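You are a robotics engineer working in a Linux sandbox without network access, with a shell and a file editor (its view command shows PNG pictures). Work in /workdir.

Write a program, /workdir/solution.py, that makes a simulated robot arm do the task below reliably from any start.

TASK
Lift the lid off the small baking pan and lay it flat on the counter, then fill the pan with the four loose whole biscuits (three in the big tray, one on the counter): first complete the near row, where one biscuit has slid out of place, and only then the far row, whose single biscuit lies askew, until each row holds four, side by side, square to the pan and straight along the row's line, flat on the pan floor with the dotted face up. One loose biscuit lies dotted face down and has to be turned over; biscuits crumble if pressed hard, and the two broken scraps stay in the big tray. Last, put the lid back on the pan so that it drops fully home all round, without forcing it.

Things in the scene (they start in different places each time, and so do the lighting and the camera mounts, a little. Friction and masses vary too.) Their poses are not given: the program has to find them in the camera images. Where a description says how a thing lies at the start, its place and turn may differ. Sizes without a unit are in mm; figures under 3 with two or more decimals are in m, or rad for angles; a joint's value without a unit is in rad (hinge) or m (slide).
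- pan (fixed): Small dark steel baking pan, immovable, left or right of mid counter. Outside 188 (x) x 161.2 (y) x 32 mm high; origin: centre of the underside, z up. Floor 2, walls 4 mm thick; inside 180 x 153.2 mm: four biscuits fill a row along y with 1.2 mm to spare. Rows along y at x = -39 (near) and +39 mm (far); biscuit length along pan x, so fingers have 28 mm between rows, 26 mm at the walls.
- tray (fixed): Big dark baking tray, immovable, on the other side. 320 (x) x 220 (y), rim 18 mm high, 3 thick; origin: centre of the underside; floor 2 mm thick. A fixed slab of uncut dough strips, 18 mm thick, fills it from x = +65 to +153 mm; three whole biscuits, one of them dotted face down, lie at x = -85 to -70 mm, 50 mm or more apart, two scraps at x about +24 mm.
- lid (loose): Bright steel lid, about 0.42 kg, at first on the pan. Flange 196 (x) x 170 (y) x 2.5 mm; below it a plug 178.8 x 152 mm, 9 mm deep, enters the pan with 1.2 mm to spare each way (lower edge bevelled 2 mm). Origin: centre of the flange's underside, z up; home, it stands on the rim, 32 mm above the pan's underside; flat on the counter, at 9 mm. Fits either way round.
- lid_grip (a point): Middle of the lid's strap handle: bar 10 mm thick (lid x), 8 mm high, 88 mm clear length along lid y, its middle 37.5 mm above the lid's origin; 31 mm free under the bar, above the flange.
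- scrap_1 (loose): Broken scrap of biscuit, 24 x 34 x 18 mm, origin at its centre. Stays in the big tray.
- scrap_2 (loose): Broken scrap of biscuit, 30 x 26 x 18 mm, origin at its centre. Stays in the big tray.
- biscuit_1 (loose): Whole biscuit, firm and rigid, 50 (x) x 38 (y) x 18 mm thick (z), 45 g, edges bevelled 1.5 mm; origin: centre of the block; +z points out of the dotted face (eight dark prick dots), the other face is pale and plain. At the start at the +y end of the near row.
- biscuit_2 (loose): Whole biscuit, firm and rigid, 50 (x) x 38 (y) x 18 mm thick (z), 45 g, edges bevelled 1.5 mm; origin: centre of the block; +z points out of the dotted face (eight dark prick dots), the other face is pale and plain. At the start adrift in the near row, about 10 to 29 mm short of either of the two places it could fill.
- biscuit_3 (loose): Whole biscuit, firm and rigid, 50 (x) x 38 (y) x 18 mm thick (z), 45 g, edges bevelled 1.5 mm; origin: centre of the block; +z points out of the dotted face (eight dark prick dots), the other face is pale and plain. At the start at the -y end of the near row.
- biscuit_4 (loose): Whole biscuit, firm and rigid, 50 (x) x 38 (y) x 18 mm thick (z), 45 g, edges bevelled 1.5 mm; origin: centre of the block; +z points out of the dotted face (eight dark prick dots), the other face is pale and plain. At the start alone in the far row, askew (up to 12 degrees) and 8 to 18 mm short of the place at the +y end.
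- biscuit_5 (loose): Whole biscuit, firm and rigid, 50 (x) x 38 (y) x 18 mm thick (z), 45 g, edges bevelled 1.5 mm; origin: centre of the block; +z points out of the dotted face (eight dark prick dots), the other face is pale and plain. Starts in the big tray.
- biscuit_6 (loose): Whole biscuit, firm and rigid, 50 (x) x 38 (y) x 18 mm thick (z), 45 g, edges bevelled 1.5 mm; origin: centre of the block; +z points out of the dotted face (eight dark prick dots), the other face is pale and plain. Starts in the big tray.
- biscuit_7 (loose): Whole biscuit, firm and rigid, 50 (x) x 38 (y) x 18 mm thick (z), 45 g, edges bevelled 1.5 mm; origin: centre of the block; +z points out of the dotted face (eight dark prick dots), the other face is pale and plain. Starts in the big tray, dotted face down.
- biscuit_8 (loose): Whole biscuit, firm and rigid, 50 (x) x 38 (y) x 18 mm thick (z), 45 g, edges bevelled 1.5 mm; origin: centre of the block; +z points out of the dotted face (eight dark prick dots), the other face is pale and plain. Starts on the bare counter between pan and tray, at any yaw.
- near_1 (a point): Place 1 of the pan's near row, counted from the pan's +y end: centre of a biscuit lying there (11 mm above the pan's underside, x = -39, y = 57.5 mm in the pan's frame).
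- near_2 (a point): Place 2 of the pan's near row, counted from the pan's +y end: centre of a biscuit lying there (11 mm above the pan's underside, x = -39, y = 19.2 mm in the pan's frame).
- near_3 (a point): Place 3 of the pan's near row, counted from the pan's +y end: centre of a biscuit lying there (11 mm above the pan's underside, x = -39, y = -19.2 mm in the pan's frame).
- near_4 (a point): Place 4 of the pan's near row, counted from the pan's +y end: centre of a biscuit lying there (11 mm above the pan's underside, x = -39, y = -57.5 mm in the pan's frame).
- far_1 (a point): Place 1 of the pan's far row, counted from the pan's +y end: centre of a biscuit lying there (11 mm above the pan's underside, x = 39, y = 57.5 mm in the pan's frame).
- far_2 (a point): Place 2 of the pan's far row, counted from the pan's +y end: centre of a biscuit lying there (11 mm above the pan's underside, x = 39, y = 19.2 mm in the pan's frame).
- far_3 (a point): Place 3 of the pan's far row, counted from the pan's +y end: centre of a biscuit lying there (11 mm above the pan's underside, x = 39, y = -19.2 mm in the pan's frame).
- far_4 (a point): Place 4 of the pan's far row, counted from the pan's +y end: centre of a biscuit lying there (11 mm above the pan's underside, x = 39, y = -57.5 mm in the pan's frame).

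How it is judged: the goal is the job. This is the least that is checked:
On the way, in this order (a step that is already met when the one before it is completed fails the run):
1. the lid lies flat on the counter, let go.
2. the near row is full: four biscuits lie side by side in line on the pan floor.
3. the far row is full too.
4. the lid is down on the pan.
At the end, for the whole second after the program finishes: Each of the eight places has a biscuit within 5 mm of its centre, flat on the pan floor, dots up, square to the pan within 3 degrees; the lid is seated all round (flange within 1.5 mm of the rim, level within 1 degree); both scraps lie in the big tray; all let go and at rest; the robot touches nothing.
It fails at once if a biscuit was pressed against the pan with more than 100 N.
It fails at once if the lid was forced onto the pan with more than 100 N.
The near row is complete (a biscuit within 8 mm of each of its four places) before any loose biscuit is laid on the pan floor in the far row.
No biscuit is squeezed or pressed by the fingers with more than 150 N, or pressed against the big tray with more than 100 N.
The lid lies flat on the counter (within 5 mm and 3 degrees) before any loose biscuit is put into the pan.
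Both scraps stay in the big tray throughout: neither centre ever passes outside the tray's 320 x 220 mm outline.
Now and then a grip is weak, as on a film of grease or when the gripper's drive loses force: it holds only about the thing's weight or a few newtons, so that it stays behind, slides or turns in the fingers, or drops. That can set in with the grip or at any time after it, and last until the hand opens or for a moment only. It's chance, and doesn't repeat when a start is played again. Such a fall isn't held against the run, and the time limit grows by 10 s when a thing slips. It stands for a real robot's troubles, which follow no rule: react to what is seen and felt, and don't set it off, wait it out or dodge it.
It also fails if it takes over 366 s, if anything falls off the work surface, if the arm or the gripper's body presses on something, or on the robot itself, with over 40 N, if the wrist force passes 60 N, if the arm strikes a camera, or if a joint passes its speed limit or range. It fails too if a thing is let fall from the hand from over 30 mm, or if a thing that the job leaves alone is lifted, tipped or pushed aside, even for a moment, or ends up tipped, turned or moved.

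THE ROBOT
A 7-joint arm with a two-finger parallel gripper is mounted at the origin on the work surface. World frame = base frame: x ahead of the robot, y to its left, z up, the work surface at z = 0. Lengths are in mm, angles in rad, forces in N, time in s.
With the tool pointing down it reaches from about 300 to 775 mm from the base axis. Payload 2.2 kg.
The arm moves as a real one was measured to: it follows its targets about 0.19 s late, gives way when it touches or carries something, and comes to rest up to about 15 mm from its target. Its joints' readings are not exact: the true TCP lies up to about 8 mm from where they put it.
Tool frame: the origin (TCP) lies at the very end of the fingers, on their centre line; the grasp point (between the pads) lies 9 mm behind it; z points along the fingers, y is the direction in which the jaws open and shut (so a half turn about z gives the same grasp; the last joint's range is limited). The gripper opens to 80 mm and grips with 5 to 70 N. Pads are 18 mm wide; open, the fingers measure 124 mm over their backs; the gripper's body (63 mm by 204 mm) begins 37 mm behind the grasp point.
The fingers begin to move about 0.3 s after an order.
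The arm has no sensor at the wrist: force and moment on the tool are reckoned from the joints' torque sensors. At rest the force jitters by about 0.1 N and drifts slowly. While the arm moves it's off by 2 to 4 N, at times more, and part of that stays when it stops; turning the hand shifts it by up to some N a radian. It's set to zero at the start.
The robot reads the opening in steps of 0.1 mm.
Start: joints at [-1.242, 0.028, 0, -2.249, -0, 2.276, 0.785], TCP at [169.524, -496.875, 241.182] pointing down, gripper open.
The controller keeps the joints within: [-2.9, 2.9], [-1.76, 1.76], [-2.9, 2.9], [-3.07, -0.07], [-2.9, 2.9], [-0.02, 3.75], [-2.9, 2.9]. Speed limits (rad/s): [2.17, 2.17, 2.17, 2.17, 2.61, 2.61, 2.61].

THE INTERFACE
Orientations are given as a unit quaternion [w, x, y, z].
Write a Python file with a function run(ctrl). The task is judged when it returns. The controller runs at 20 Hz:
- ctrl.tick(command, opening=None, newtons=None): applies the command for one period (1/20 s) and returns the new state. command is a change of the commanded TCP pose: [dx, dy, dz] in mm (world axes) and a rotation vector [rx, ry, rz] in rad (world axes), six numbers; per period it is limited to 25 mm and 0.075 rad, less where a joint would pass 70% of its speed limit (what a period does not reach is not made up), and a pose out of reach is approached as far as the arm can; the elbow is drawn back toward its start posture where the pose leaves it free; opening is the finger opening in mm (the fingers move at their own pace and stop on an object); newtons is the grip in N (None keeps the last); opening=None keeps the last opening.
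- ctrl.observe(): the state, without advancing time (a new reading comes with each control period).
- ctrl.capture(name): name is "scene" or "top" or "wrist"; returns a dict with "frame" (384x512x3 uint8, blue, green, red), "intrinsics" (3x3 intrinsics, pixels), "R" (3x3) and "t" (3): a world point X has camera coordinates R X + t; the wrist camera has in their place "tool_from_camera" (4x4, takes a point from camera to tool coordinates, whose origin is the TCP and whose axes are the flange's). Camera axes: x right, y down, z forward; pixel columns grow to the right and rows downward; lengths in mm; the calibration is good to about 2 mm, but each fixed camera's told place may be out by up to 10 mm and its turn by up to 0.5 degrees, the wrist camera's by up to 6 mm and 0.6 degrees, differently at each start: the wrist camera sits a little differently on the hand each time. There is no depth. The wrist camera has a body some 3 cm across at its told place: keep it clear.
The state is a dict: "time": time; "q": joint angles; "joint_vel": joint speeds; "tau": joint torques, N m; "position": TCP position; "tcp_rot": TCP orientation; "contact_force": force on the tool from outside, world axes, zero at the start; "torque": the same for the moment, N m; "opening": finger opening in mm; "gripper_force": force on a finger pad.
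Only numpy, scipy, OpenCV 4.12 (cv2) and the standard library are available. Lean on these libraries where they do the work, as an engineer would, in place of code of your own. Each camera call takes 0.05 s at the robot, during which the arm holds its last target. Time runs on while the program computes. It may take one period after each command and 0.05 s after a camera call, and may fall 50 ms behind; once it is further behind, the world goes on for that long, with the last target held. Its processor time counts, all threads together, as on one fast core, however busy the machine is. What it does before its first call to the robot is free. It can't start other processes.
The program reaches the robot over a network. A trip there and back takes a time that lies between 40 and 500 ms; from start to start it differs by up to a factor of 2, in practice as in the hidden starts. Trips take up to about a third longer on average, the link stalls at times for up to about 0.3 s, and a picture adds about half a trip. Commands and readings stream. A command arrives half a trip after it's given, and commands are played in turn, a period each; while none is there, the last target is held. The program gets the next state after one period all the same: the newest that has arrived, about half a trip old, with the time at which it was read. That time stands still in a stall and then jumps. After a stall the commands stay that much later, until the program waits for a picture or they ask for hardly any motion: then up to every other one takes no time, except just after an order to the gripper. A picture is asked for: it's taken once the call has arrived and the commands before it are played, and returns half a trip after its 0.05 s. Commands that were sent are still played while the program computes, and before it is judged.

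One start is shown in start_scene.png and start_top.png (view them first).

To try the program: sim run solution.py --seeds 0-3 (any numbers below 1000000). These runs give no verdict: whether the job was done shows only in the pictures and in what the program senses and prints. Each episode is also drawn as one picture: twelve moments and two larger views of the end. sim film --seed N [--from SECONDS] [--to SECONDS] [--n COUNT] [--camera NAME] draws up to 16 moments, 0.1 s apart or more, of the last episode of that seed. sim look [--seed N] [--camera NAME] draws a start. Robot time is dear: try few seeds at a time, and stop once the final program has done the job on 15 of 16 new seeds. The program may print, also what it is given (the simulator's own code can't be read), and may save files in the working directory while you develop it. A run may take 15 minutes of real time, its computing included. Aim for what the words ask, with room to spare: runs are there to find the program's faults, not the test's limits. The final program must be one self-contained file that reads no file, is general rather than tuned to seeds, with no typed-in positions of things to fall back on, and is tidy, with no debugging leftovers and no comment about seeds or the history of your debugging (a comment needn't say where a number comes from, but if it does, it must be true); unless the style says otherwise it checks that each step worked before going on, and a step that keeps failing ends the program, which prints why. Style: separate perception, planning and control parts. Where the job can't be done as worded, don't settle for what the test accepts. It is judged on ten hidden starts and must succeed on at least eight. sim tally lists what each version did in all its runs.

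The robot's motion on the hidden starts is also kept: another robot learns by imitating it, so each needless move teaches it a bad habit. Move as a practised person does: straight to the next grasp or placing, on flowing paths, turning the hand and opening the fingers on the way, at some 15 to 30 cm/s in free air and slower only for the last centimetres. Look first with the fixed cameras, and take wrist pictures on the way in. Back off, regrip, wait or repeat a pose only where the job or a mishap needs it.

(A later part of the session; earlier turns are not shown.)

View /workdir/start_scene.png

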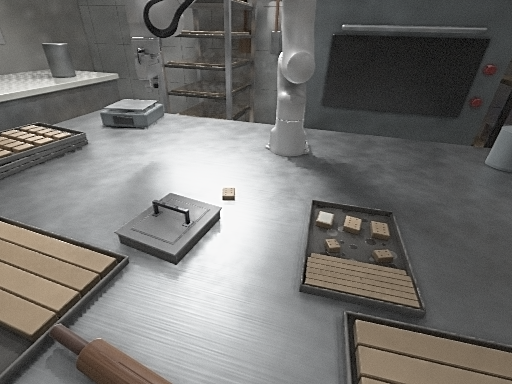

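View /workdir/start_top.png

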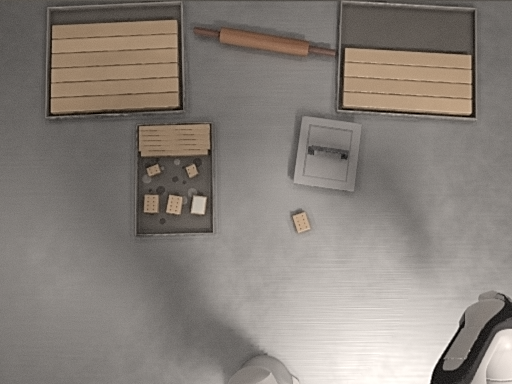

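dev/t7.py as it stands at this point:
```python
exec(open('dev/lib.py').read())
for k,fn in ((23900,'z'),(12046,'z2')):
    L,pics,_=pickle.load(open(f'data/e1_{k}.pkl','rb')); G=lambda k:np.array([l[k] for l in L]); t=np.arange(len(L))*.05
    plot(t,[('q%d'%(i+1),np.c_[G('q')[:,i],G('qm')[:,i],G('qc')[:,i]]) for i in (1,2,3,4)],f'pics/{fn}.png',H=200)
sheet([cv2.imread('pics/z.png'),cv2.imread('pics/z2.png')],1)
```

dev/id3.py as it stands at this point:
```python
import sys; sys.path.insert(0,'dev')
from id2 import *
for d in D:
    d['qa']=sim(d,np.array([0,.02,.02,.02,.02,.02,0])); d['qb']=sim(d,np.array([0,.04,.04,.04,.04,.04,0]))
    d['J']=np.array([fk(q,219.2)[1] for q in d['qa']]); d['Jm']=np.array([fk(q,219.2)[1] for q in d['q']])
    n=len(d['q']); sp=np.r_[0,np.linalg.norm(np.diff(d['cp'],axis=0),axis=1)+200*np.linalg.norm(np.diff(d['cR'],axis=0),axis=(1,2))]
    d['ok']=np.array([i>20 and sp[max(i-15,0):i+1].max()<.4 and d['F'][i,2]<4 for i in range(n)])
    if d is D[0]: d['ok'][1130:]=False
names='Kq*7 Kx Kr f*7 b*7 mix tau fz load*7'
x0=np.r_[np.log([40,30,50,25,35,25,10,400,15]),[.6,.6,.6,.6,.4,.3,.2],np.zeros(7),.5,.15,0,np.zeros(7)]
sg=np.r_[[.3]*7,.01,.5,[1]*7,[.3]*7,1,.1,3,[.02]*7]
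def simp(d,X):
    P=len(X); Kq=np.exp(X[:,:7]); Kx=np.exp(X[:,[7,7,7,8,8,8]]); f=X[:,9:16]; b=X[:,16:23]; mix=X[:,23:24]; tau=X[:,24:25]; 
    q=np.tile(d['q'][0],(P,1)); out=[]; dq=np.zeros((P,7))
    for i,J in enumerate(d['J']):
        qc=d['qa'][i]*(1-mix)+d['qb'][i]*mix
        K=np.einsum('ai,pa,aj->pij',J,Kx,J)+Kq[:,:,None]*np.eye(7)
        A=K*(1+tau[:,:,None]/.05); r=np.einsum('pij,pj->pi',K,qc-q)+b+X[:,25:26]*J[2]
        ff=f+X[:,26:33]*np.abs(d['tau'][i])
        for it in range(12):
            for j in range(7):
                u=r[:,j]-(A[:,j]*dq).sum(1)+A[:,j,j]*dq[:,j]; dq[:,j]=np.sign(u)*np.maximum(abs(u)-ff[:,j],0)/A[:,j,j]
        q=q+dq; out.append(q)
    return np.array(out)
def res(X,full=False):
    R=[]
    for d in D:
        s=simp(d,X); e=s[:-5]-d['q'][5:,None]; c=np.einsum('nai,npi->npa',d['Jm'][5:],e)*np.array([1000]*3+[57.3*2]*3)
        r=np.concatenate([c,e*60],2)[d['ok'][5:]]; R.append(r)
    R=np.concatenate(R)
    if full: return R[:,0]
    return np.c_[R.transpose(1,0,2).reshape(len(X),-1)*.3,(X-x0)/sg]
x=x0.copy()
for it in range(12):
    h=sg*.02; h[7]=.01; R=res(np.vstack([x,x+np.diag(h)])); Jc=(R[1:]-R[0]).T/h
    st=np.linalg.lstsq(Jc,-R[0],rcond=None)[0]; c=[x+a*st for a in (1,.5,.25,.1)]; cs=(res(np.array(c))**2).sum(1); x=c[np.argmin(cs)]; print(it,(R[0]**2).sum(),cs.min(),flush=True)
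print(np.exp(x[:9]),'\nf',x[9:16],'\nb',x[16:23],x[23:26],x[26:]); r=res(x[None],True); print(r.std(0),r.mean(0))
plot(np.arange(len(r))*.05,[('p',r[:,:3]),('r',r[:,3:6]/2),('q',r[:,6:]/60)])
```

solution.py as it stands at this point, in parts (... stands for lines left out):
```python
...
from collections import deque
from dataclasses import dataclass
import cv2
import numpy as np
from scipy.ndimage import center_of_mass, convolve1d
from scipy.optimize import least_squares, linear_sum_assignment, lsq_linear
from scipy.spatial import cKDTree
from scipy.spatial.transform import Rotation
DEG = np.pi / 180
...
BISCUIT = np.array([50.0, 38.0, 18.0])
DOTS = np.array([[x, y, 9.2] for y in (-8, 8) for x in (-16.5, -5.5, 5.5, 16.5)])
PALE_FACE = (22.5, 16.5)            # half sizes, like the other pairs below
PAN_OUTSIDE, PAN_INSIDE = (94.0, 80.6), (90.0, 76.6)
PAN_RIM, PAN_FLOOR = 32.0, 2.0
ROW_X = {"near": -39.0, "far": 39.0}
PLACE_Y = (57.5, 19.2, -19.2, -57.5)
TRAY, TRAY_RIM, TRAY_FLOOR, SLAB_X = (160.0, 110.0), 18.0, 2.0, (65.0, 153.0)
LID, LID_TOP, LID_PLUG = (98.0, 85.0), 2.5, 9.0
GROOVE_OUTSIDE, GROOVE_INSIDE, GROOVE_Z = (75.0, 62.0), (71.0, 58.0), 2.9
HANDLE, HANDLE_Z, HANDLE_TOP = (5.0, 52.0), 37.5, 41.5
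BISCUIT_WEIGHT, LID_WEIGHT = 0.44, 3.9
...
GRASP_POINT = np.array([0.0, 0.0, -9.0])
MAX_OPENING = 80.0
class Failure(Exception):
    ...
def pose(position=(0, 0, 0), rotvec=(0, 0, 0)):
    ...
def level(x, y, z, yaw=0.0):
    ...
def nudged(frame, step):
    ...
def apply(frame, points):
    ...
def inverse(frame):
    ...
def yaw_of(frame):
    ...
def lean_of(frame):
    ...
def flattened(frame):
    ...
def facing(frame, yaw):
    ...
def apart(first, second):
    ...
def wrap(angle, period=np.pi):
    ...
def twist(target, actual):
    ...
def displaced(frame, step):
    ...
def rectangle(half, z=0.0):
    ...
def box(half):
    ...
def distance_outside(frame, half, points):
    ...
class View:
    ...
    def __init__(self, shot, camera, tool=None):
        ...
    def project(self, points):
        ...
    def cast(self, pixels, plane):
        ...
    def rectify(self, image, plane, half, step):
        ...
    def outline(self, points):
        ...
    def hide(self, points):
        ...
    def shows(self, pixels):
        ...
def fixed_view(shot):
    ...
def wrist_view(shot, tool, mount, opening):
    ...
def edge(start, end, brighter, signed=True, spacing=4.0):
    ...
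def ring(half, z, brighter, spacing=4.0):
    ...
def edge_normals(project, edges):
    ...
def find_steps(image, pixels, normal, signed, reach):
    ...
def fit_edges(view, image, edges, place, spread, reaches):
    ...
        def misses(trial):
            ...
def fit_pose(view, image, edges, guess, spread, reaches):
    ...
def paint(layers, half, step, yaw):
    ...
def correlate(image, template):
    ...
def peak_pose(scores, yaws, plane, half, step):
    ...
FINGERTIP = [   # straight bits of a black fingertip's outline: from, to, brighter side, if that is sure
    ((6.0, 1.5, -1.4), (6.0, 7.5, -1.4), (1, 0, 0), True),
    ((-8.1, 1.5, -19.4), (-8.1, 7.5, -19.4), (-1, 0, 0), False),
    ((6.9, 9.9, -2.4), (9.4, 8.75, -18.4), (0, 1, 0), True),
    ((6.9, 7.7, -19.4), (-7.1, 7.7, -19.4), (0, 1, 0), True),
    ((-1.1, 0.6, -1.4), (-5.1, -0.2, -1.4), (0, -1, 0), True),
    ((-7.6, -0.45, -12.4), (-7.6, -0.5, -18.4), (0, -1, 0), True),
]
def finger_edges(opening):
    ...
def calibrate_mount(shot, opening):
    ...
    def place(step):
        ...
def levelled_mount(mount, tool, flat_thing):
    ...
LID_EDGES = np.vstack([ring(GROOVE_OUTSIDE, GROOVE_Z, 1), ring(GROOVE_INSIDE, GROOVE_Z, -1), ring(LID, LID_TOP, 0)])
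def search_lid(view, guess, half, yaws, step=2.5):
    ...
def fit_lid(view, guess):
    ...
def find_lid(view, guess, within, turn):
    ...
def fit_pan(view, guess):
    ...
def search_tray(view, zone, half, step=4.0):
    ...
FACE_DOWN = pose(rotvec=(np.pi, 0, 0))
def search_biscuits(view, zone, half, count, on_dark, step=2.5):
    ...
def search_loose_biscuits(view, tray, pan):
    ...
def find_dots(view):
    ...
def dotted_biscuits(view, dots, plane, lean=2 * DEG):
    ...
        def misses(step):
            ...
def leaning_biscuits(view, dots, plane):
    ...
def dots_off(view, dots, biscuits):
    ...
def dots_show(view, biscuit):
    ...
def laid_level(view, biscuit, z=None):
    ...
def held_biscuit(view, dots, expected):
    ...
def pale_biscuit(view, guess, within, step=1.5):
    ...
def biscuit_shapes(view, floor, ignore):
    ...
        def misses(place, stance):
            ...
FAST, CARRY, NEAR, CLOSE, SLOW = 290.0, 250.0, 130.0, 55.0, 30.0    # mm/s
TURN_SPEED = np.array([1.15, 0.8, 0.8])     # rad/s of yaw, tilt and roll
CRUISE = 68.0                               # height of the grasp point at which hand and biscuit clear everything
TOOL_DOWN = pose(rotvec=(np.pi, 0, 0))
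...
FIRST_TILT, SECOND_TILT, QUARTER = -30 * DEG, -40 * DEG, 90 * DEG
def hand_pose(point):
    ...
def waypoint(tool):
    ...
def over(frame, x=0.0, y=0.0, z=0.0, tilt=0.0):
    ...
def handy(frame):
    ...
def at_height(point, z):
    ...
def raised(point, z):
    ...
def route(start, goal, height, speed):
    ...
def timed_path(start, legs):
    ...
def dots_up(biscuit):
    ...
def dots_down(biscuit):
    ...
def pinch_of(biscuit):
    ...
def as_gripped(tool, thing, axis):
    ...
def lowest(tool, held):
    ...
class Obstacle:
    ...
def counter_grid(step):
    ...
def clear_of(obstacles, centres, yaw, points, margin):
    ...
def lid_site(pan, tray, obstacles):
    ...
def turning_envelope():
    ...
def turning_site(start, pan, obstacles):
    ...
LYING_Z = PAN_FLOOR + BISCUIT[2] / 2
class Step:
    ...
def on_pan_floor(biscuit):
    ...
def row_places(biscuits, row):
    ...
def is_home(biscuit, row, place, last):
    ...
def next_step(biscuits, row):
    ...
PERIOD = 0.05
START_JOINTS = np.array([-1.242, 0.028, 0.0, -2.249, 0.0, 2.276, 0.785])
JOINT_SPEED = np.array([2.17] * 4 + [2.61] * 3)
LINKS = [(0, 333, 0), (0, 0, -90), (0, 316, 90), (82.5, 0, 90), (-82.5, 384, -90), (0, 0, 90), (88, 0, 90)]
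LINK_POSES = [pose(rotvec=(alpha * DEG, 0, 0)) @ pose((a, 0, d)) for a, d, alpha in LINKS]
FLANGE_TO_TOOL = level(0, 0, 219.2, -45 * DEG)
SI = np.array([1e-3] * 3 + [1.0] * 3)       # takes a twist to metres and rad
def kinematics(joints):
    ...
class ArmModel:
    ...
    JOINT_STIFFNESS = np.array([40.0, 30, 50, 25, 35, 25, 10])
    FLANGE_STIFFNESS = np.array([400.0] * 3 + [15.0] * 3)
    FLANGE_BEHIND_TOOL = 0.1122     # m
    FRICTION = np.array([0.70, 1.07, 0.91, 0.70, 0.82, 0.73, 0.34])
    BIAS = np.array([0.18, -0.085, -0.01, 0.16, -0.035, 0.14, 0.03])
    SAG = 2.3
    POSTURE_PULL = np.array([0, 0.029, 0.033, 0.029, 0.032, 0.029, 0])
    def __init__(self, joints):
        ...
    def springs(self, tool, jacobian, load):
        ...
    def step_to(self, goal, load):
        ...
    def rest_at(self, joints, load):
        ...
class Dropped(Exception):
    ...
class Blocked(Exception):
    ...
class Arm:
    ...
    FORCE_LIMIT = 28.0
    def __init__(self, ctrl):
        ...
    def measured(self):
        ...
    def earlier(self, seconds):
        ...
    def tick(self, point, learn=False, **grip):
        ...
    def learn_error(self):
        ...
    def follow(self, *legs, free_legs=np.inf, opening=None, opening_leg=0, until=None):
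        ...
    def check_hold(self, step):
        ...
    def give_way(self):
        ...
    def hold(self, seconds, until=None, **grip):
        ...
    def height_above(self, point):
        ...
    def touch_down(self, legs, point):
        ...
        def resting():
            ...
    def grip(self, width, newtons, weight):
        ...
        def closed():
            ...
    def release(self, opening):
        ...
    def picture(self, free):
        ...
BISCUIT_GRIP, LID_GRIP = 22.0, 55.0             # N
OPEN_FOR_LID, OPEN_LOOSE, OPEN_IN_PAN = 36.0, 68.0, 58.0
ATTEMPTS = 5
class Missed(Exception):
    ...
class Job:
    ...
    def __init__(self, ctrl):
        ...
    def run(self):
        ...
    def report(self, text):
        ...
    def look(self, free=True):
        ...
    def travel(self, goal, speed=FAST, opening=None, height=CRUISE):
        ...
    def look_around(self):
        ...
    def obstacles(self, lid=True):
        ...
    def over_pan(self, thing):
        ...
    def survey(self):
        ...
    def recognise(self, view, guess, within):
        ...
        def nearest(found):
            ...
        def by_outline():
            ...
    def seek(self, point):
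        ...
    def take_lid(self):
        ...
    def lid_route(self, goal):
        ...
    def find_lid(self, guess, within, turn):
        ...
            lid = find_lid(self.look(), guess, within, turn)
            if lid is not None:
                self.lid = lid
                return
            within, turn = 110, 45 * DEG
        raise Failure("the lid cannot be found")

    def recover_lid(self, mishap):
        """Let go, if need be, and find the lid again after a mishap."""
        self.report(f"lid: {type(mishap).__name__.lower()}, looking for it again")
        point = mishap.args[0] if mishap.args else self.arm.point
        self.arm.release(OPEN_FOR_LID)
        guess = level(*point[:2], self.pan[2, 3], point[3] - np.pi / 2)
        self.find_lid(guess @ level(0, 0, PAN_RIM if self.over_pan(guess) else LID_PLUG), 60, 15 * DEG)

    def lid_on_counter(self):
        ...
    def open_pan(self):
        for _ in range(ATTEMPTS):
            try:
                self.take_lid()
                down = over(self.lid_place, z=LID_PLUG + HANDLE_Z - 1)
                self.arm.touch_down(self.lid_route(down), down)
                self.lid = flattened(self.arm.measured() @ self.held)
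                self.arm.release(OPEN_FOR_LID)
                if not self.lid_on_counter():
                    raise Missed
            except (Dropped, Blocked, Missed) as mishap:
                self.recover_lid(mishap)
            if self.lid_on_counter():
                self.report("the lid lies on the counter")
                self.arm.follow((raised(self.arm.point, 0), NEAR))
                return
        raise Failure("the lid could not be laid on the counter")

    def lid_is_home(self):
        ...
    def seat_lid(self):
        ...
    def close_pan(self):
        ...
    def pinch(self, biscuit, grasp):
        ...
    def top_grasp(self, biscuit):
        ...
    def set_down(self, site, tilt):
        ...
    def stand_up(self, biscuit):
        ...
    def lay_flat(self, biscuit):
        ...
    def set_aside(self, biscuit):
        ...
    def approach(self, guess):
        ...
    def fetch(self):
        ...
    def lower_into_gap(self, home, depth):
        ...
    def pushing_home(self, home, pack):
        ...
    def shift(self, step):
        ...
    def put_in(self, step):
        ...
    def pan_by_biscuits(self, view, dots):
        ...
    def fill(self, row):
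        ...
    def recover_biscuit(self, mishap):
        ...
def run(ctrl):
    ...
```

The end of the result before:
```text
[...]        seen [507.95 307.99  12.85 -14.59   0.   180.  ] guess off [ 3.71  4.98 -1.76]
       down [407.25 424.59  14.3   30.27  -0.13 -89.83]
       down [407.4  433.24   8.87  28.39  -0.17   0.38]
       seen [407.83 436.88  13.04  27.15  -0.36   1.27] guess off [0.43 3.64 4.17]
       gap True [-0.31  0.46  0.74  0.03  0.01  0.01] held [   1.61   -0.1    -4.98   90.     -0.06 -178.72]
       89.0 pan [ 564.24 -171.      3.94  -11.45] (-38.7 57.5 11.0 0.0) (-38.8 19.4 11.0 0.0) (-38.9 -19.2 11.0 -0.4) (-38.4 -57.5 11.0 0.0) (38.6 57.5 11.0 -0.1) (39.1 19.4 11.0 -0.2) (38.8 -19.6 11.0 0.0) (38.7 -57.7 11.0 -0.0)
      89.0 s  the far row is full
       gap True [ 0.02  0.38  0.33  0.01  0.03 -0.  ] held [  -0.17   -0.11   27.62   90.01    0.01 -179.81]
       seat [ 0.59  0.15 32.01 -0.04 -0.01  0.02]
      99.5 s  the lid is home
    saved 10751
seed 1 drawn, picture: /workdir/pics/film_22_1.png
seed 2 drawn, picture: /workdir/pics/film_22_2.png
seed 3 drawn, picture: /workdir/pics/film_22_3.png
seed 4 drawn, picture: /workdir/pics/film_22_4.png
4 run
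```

```bash
cd /workdir; cat > dev/t10.py <<'E'
exec(open('dev/lib.py').read())
k=sys.argv[1]; log,pics,notes=pickle.load(open(f'data/f_{k}.pkl','rb'))
a=[i for i,n in notes if n=='stand_up'][0]; b=[i for i,n in notes if n=='put_in' and i>a][0]
L=log[a:b]; G=lambda k:np.array([l[k] for l in L]); t=np.arange(len(L))*.05
W=np.array([waypoint(meas(l)) for l in L]); R=np.array([waypoint(l['ref']) for l in L])
plot(t,[('z',np.clip(np.c_[W[:,2],R[:,2]],0,50)),('tilt',np.c_[W[:,4],R[:,4]]*57.3),('x',np.clip(np.c_[W[:,0],R[:,0]]-R[-1,0],-15,15)),('y',np.clip(np.c_[W[:,1],R[:,1]]-R[-1,1],-25,15)),('F',G('contact_force')),('open',np.c_[G('opening'),G('gripper_force')])],H=230)
sheet([p['frame'] for p in pics if a<=p['i']<=b],3,'pics/z2.png')
print([(round(p['after']['time'],1)) for p in pics])
E
python3 dev/t10.py 23900; sim film --seed 1 --from 64 --to 82 --n 16
```

View /workdir/pics/z.png

View /workdir/pics/z2.png

```text
[0.2, 0.6, 4.5, 4.8, 12.3, 12.6, 17.8, 20.0, 20.4, 25.1, 25.4, 29.7, 30.0, 35.3, 35.6, 38.2, 38.5, 43.6, 44.0, 47.2, 47.5, 50.2, 50.5, 56.2, 56.5, 59.7, 60.0, 63.0, 63.4, 73.7, 74.0, 81.3, 81.6, 85.9, 86.2, 90.4, 90.8, 92.5, 92.9, 97.8, 98.2, 102.9, 103.2, 106.5, 106.8]
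picture: /workdir/pics/part_0_1.png
```

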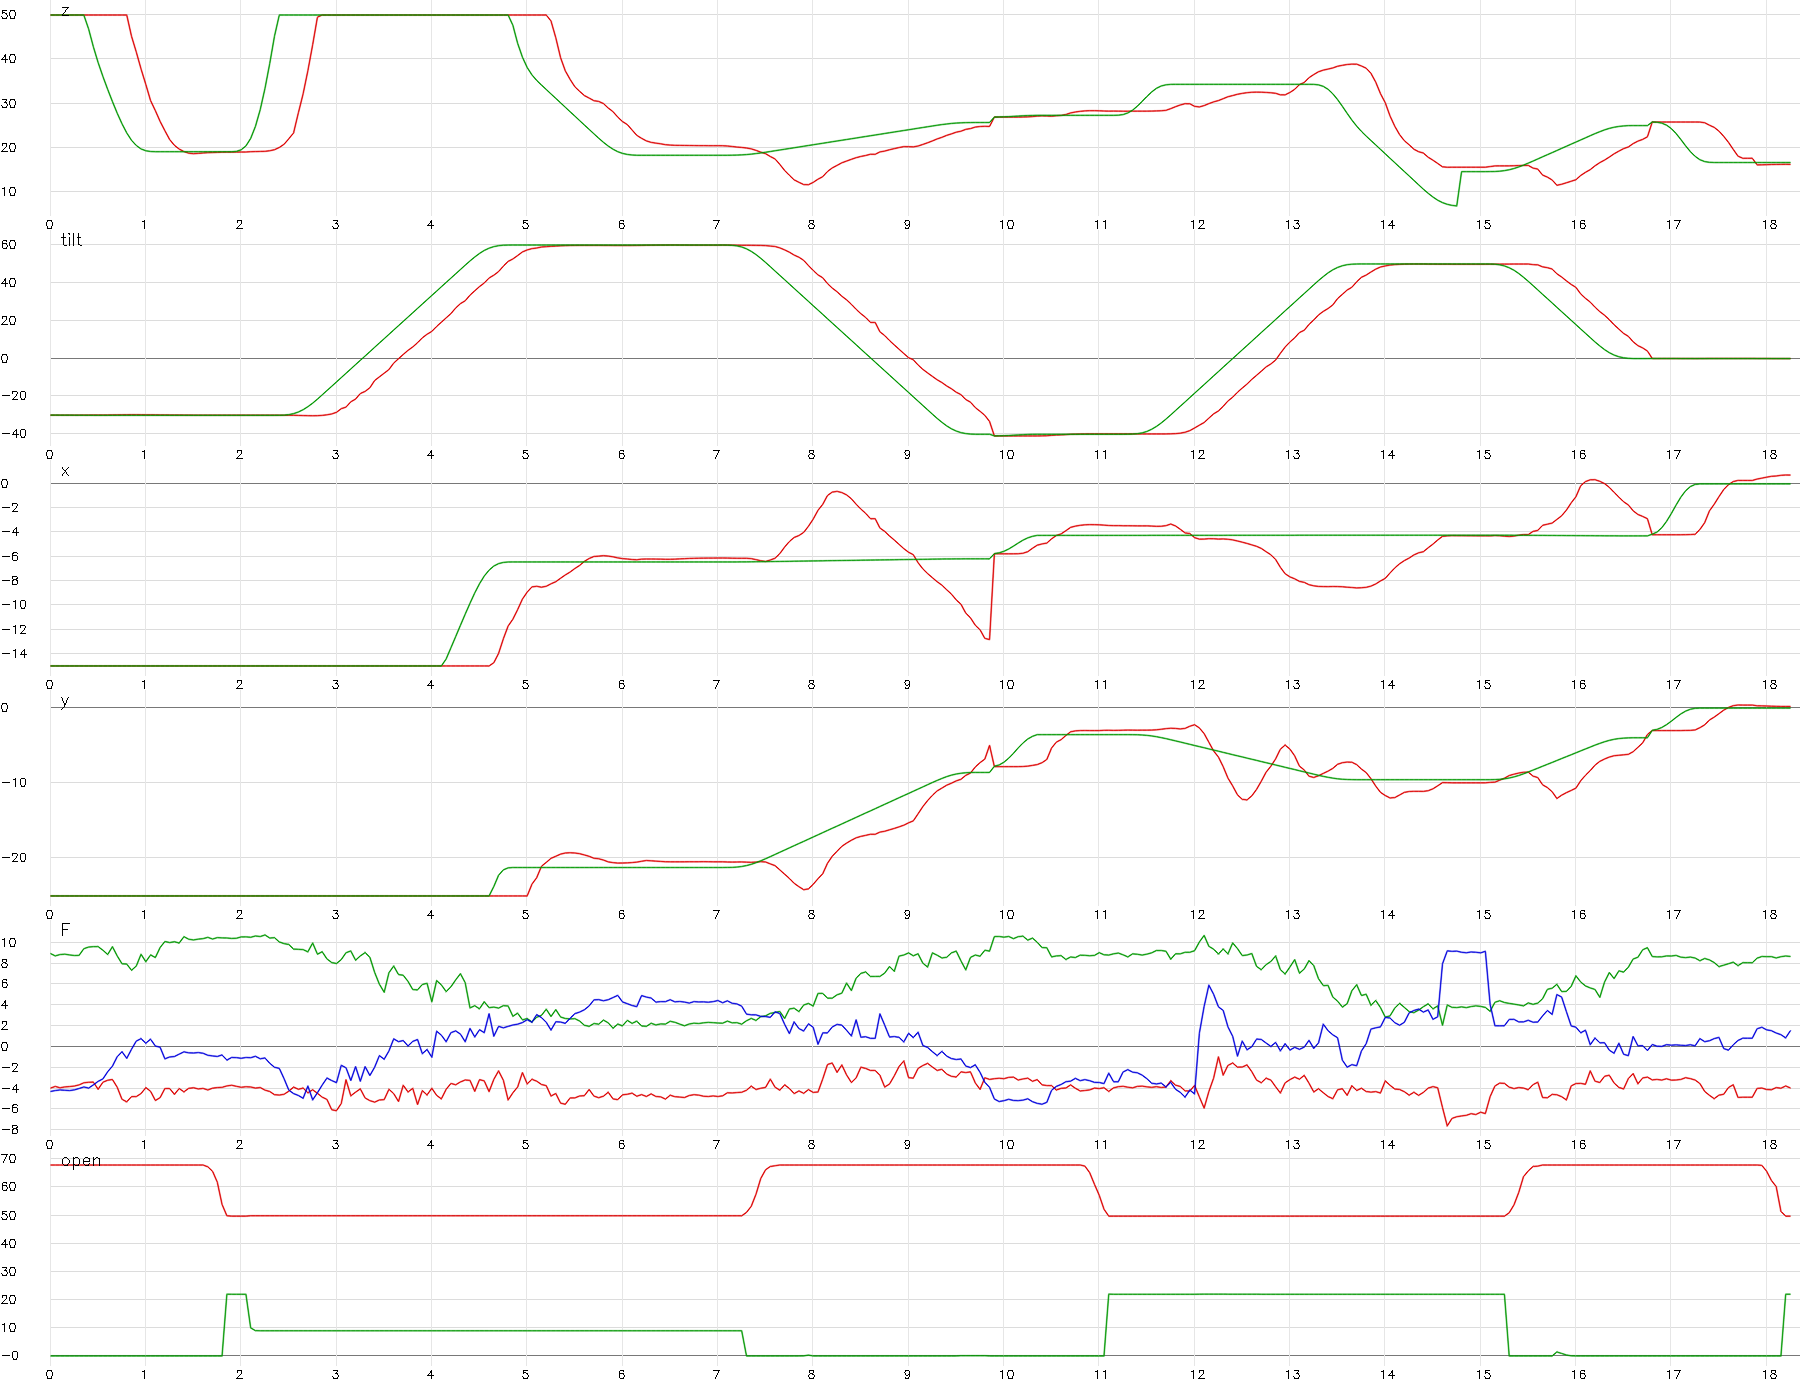

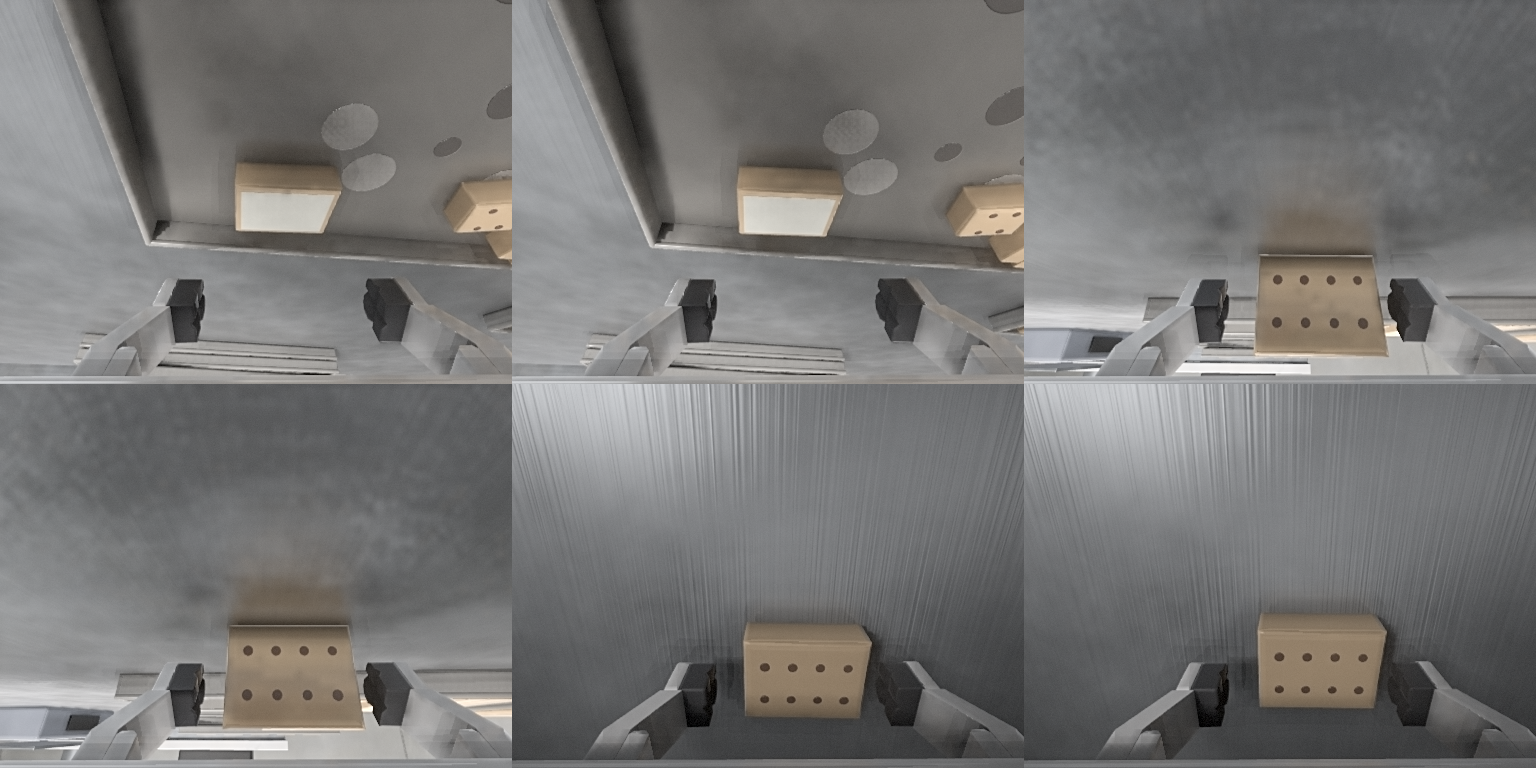

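```bash
cd /workdir; cat > dev/id7.py <<'E'
exec(open('dev/lib.py').read())
np.set_printoptions(precision=3)
# point masses: (frame index, position in it, kg)
MASS=[(2,(27,39,-66),3.2),(3,(-53,104,27),3.6),(4,(-12,41,-38),1.2),(5,(60,-14,-10),1.7),(6,(0,0,110),1.6)]
def inertia(q):
    f=np.eye(4);F=[]
    for l,a in zip(LINK_POSES,q): f=f@l@level(0,0,0,a);F.append(f)
    F=np.array(F); out=[]
    for k,p,m in MASS:
        J=np.cross(F[:,:3,2],apply(F[k],p)-F[:,:3,3]).T*1e-3; J[:,k+1:]=0; out.append(m*J.T@J)
    return np.array(out)
A=ArmModel; segs=[]
for k in (719,12046,6181):
    log,pics,notes=pickle.load(open(f'data/f_{k}.pkl','rb')); idx=sorted(set(p['i'] for p in pics)); after={p['i']:p['after'] for p in pics}
    for a,b in zip(idx[1:-1],idx[2:]):
        L=log[a:b]; t=np.array([l['time'] for l in L]); d=np.diff(t)
        bad=np.flatnonzero(d>.14); n=min(bad[0] if len(bad) else len(L),200)
        if n<40: continue
        L=L[:n]; s=dict(qc=np.array([l['qc'] for l in L]),q=np.array([l['q'] for l in L]),t=t[:n]-np.median(t[:n]-np.arange(n)*.05),q0=after[a]['q'],load=np.array([l['load'] for l in L]))
        kin=[kinematics(l['qm']) for l in L]; s['J']=np.array([x[1] for x in kin]); Jf=s['J'].copy()
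        for J,(T,_) in zip(Jf,kin): J[:3]-=.1122*np.cross(J[3:].T,T[:3,2]).T
        s['Jf']=Jf; s['M']=np.array([inertia(l['qm']) for l in L]); s['Jm']=np.array([kinematics(q)[1] for q in s['q']]); segs.append(s)
segs=segs[::2]; print(len(segs),sum(len(s['t']) for s in segs))
x0=np.r_[4,6,5,5,3,2,1,37,2,[.1]*7,1,1]; sg=np.r_[[2]*7,15,1,[.15]*7,.4,.4]
def sim(s,X):
    P=len(X); q=np.tile(s['q0'],(P,1)); v=q*0; out=[]; h=.025
    for i in range(len(s['t'])):
        Jf=s['Jf'][i]; K=np.diag(A.JOINT_STIFFNESS)+Jf.T*A.FLANGE_STIFFNESS@Jf
        D=X[:,:7,None]*np.eye(7)+np.einsum('ai,pa,aj->pij',Jf,X[:,[7,7,7,8,8,8]],Jf)
        M=X[:,9:16,None]*np.eye(7)+X[:,16,None,None]*s['M'][i][:2].sum(0)+X[:,17,None,None]*s['M'][i][2:].sum(0)
        B=M/h+D+K*h/2
        for _ in range(2):
            r=(s['qc'][i]-q)@K+A.BIAS-(A.SAG+s['load'][i])*s['J'][i][2]+np.einsum('pij,pj->pi',M,v)/h; v=v.copy()
            for it in range(6):
                for j in range(7):
                    u=r[:,j]-(B[:,j]*v).sum(1)+B[:,j,j]*v[:,j]; v[:,j]=np.sign(u)*np.maximum(abs(u)-A.FRICTION[j],0)/B[:,j,j]
            q=q+v*h; out.append(q)
    return np.array(out)
def err(s,o,off):
    u=np.clip((s['t']-off)/.025,0,len(o)-1.001); i=u.astype(int); f=(u-i)[:,None,None]
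    e=o[i]*(1-f)+o[i+1]*f-s['q'][:,None]; return (np.einsum('nai,npi->npa',s['Jm'],e)*np.array([1000]*3+[100]*3))[8:]
def res(X,re=False):
    R=[]
    for s in segs:
        o=sim(s,X)
        if re: offs=np.arange(.1,.6,.005); s['off']=offs[np.argmin([abs(err(s,o[:,:1],f)).mean() for f in offs])]
        R.append(err(s,o,s['off']))
    R=np.concatenate(R); res.last=R[:,0]; R=R/(1+(R/1)**2)**.25
    return np.c_[R.transpose(1,0,2).reshape(len(X),-1)*.3,(X-x0)/sg]
x=x0.astype(float)
for it in range(6):
    h=sg*.03; R=res(np.vstack([x,x+np.diag(h)]),True); Jc=(R[1:]-R[0]).T/h; print(it,(R[0]**2).sum(),np.median(abs(res.last),0),np.percentile(abs(res.last),90,0),x,flush=True)
    x=x+np.linalg.lstsq(Jc,-R[0],rcond=None)[0]
print([round(s['off'],2) for s in segs])
E
time OMP_NUM_THREADS=1 python3 dev/id7.py
```

```text
22 1696
0 288.1981542801865 [0.653 0.731 0.57  0.106 0.116 0.103] [1.908 1.772 2.012 0.32  0.298 0.297] [ 4.   6.   5.   5.   3.   2.   1.  37.   2.   0.1  0.1  0.1  0.1  0.1  0.1  0.1  1.   1. ]
1 262.84426775460787 [0.651 0.673 0.497 0.081 0.087 0.092] [1.742 1.603 2.016 0.224 0.266 0.269] [ 4.153  6.177  4.8    4.96   3.799  2.196  1.127 37.099  1.985  0.148  0.067  0.032  0.121  0.029  0.066  0.059  0.996  0.833]
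2 259.88419044222144 [0.654 0.678 0.481 0.079 0.087 0.095] [1.727 1.578 2.041 0.223 0.264 0.275] [ 4.319  6.206  4.907  4.953  3.846  2.203  1.133 36.921  1.996  0.172  0.056  0.021  0.126  0.041  0.056  0.06   0.97   0.768]
3 259.43654718510305 [0.648 0.678 0.48  0.078 0.086 0.097] [1.705 1.575 2.027 0.222 0.264 0.277] [ 4.371  6.197  4.945  4.948  3.845  2.197  1.133 36.876  1.999  0.173  0.054  0.016  0.122  0.043  0.053  0.059  0.961  0.743]
4 259.39391212276814 [0.647 0.678 0.478 0.078 0.086 0.097] [1.7   1.594 2.03  0.222 0.264 0.277] [ 4.389  6.192  4.96   4.947  3.843  2.196  1.133 36.866  1.999  0.174  0.055  0.014  0.118  0.043  0.052  0.059  0.96   0.733]
5 259.2538321640649 [0.644 0.678 0.477 0.077 0.086 0.097] [1.689 1.606 2.03  0.221 0.264 0.278] [ 4.419  6.177  4.984  4.953  3.835  2.187  1.132 36.808  2.004  0.178  0.053  0.015  0.117  0.042  0.05   0.059  0.964  0.719]
[np.float64(0.36), np.float64(0.33), np.float64(0.37), np.float64(0.36), np.float64(0.35), np.float64(0.29), np.float64(0.35), np.float64(0.29), np.float64(0.28), np.float64(0.29), np.float64(0.3), np.float64(0.3), np.float64(0.31), np.float64(0.29), np.float64(0.32), np.float64(0.31), np.float64(0.3), np.float64(0.29), np.float64(0.31), np.float64(0.3), np.float64(0.3), np.float64(0.32)]

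real	0m10.662s
user	0m10.480s
sys	0m0.126s
```

```bash
cd /workdir; cat > dev/t11.py <<'E'
exec(open('dev/lib.py').read())
P=[]
for k in (719,12046,6181,10751):
    log,pics,notes=pickle.load(open(f'data/f_{k}.pkl','rb'))
    a=[i for i,n in notes if n=='lay_flat'][0]; L=log[a-60:a+200]; G=lambda k:np.array([l[k] for l in L])
    W=np.array([waypoint(meas(l)) for l in L]); R=np.array([waypoint(l['ref']) for l in L])
    P.append((str(k),np.clip(np.c_[W[:,2],R[:,2],G('contact_force')[:,2],G('gripper_force')],-8,45)))
log,pics,notes=pickle.load(open(f'data/f_23900.pkl','rb')); a=[i for i,n in notes if n=='recover_lid'][0]; L=log[a-100:a+160]
W=np.array([waypoint(meas(l)) for l in L]); P.append(('lid',np.clip(np.c_[W[:,2],G('opening'),G('contact_force')[:,2],G('gripper_force')],-8,120)))
plot(np.arange(260)*.05,P,H=300)
for f in sorted(glob.glob('data/f_*.pkl')):
    log,pics,notes=pickle.load(open(f,'rb')); g=np.array([l['gripper_force'] for l in log]); 
    from scipy.ndimage import label
    lab,n=label(g>.2); print(f,[(round(g[lab==i].max()),round(np.median(g[lab==i]))) for i in range(1,n+1) if (lab==i).sum()>6])
E
python3 dev/t11.py
```

View /workdir/pics/z.png

```text
data/f_10751.pkl [(55, 55), (22, 22), (22, 22), (22, 22), (22, 22), (22, 22), (22, 22), (22, 22), (2, 1), (22, 22), (55, 55)]
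data/f_12046.pkl [(55, 55), (22, 22), (22, 22), (22, 22), (22, 22), (22, 22), (22, 22), (22, 22), (3, 1), (22, 22), (55, 55)]
data/f_23900.pkl [(55, 55), (22, 22), (22, 22), (22, 22), (22, 22), (22, 22), (22, 9), (22, 22), (22, 22), (55, 54), (55, 55)]
data/f_6181.pkl [(55, 55), (22, 22), (22, 22), (22, 22), (22, 22), (22, 22), (22, 22), (22, 22), (22, 22), (55, 55)]
data/f_719.pkl [(55, 55), (22, 22), (22, 22), (22, 22), (22, 22), (22, 22), (22, 22), (22, 22), (22, 22), (55, 55)]
```

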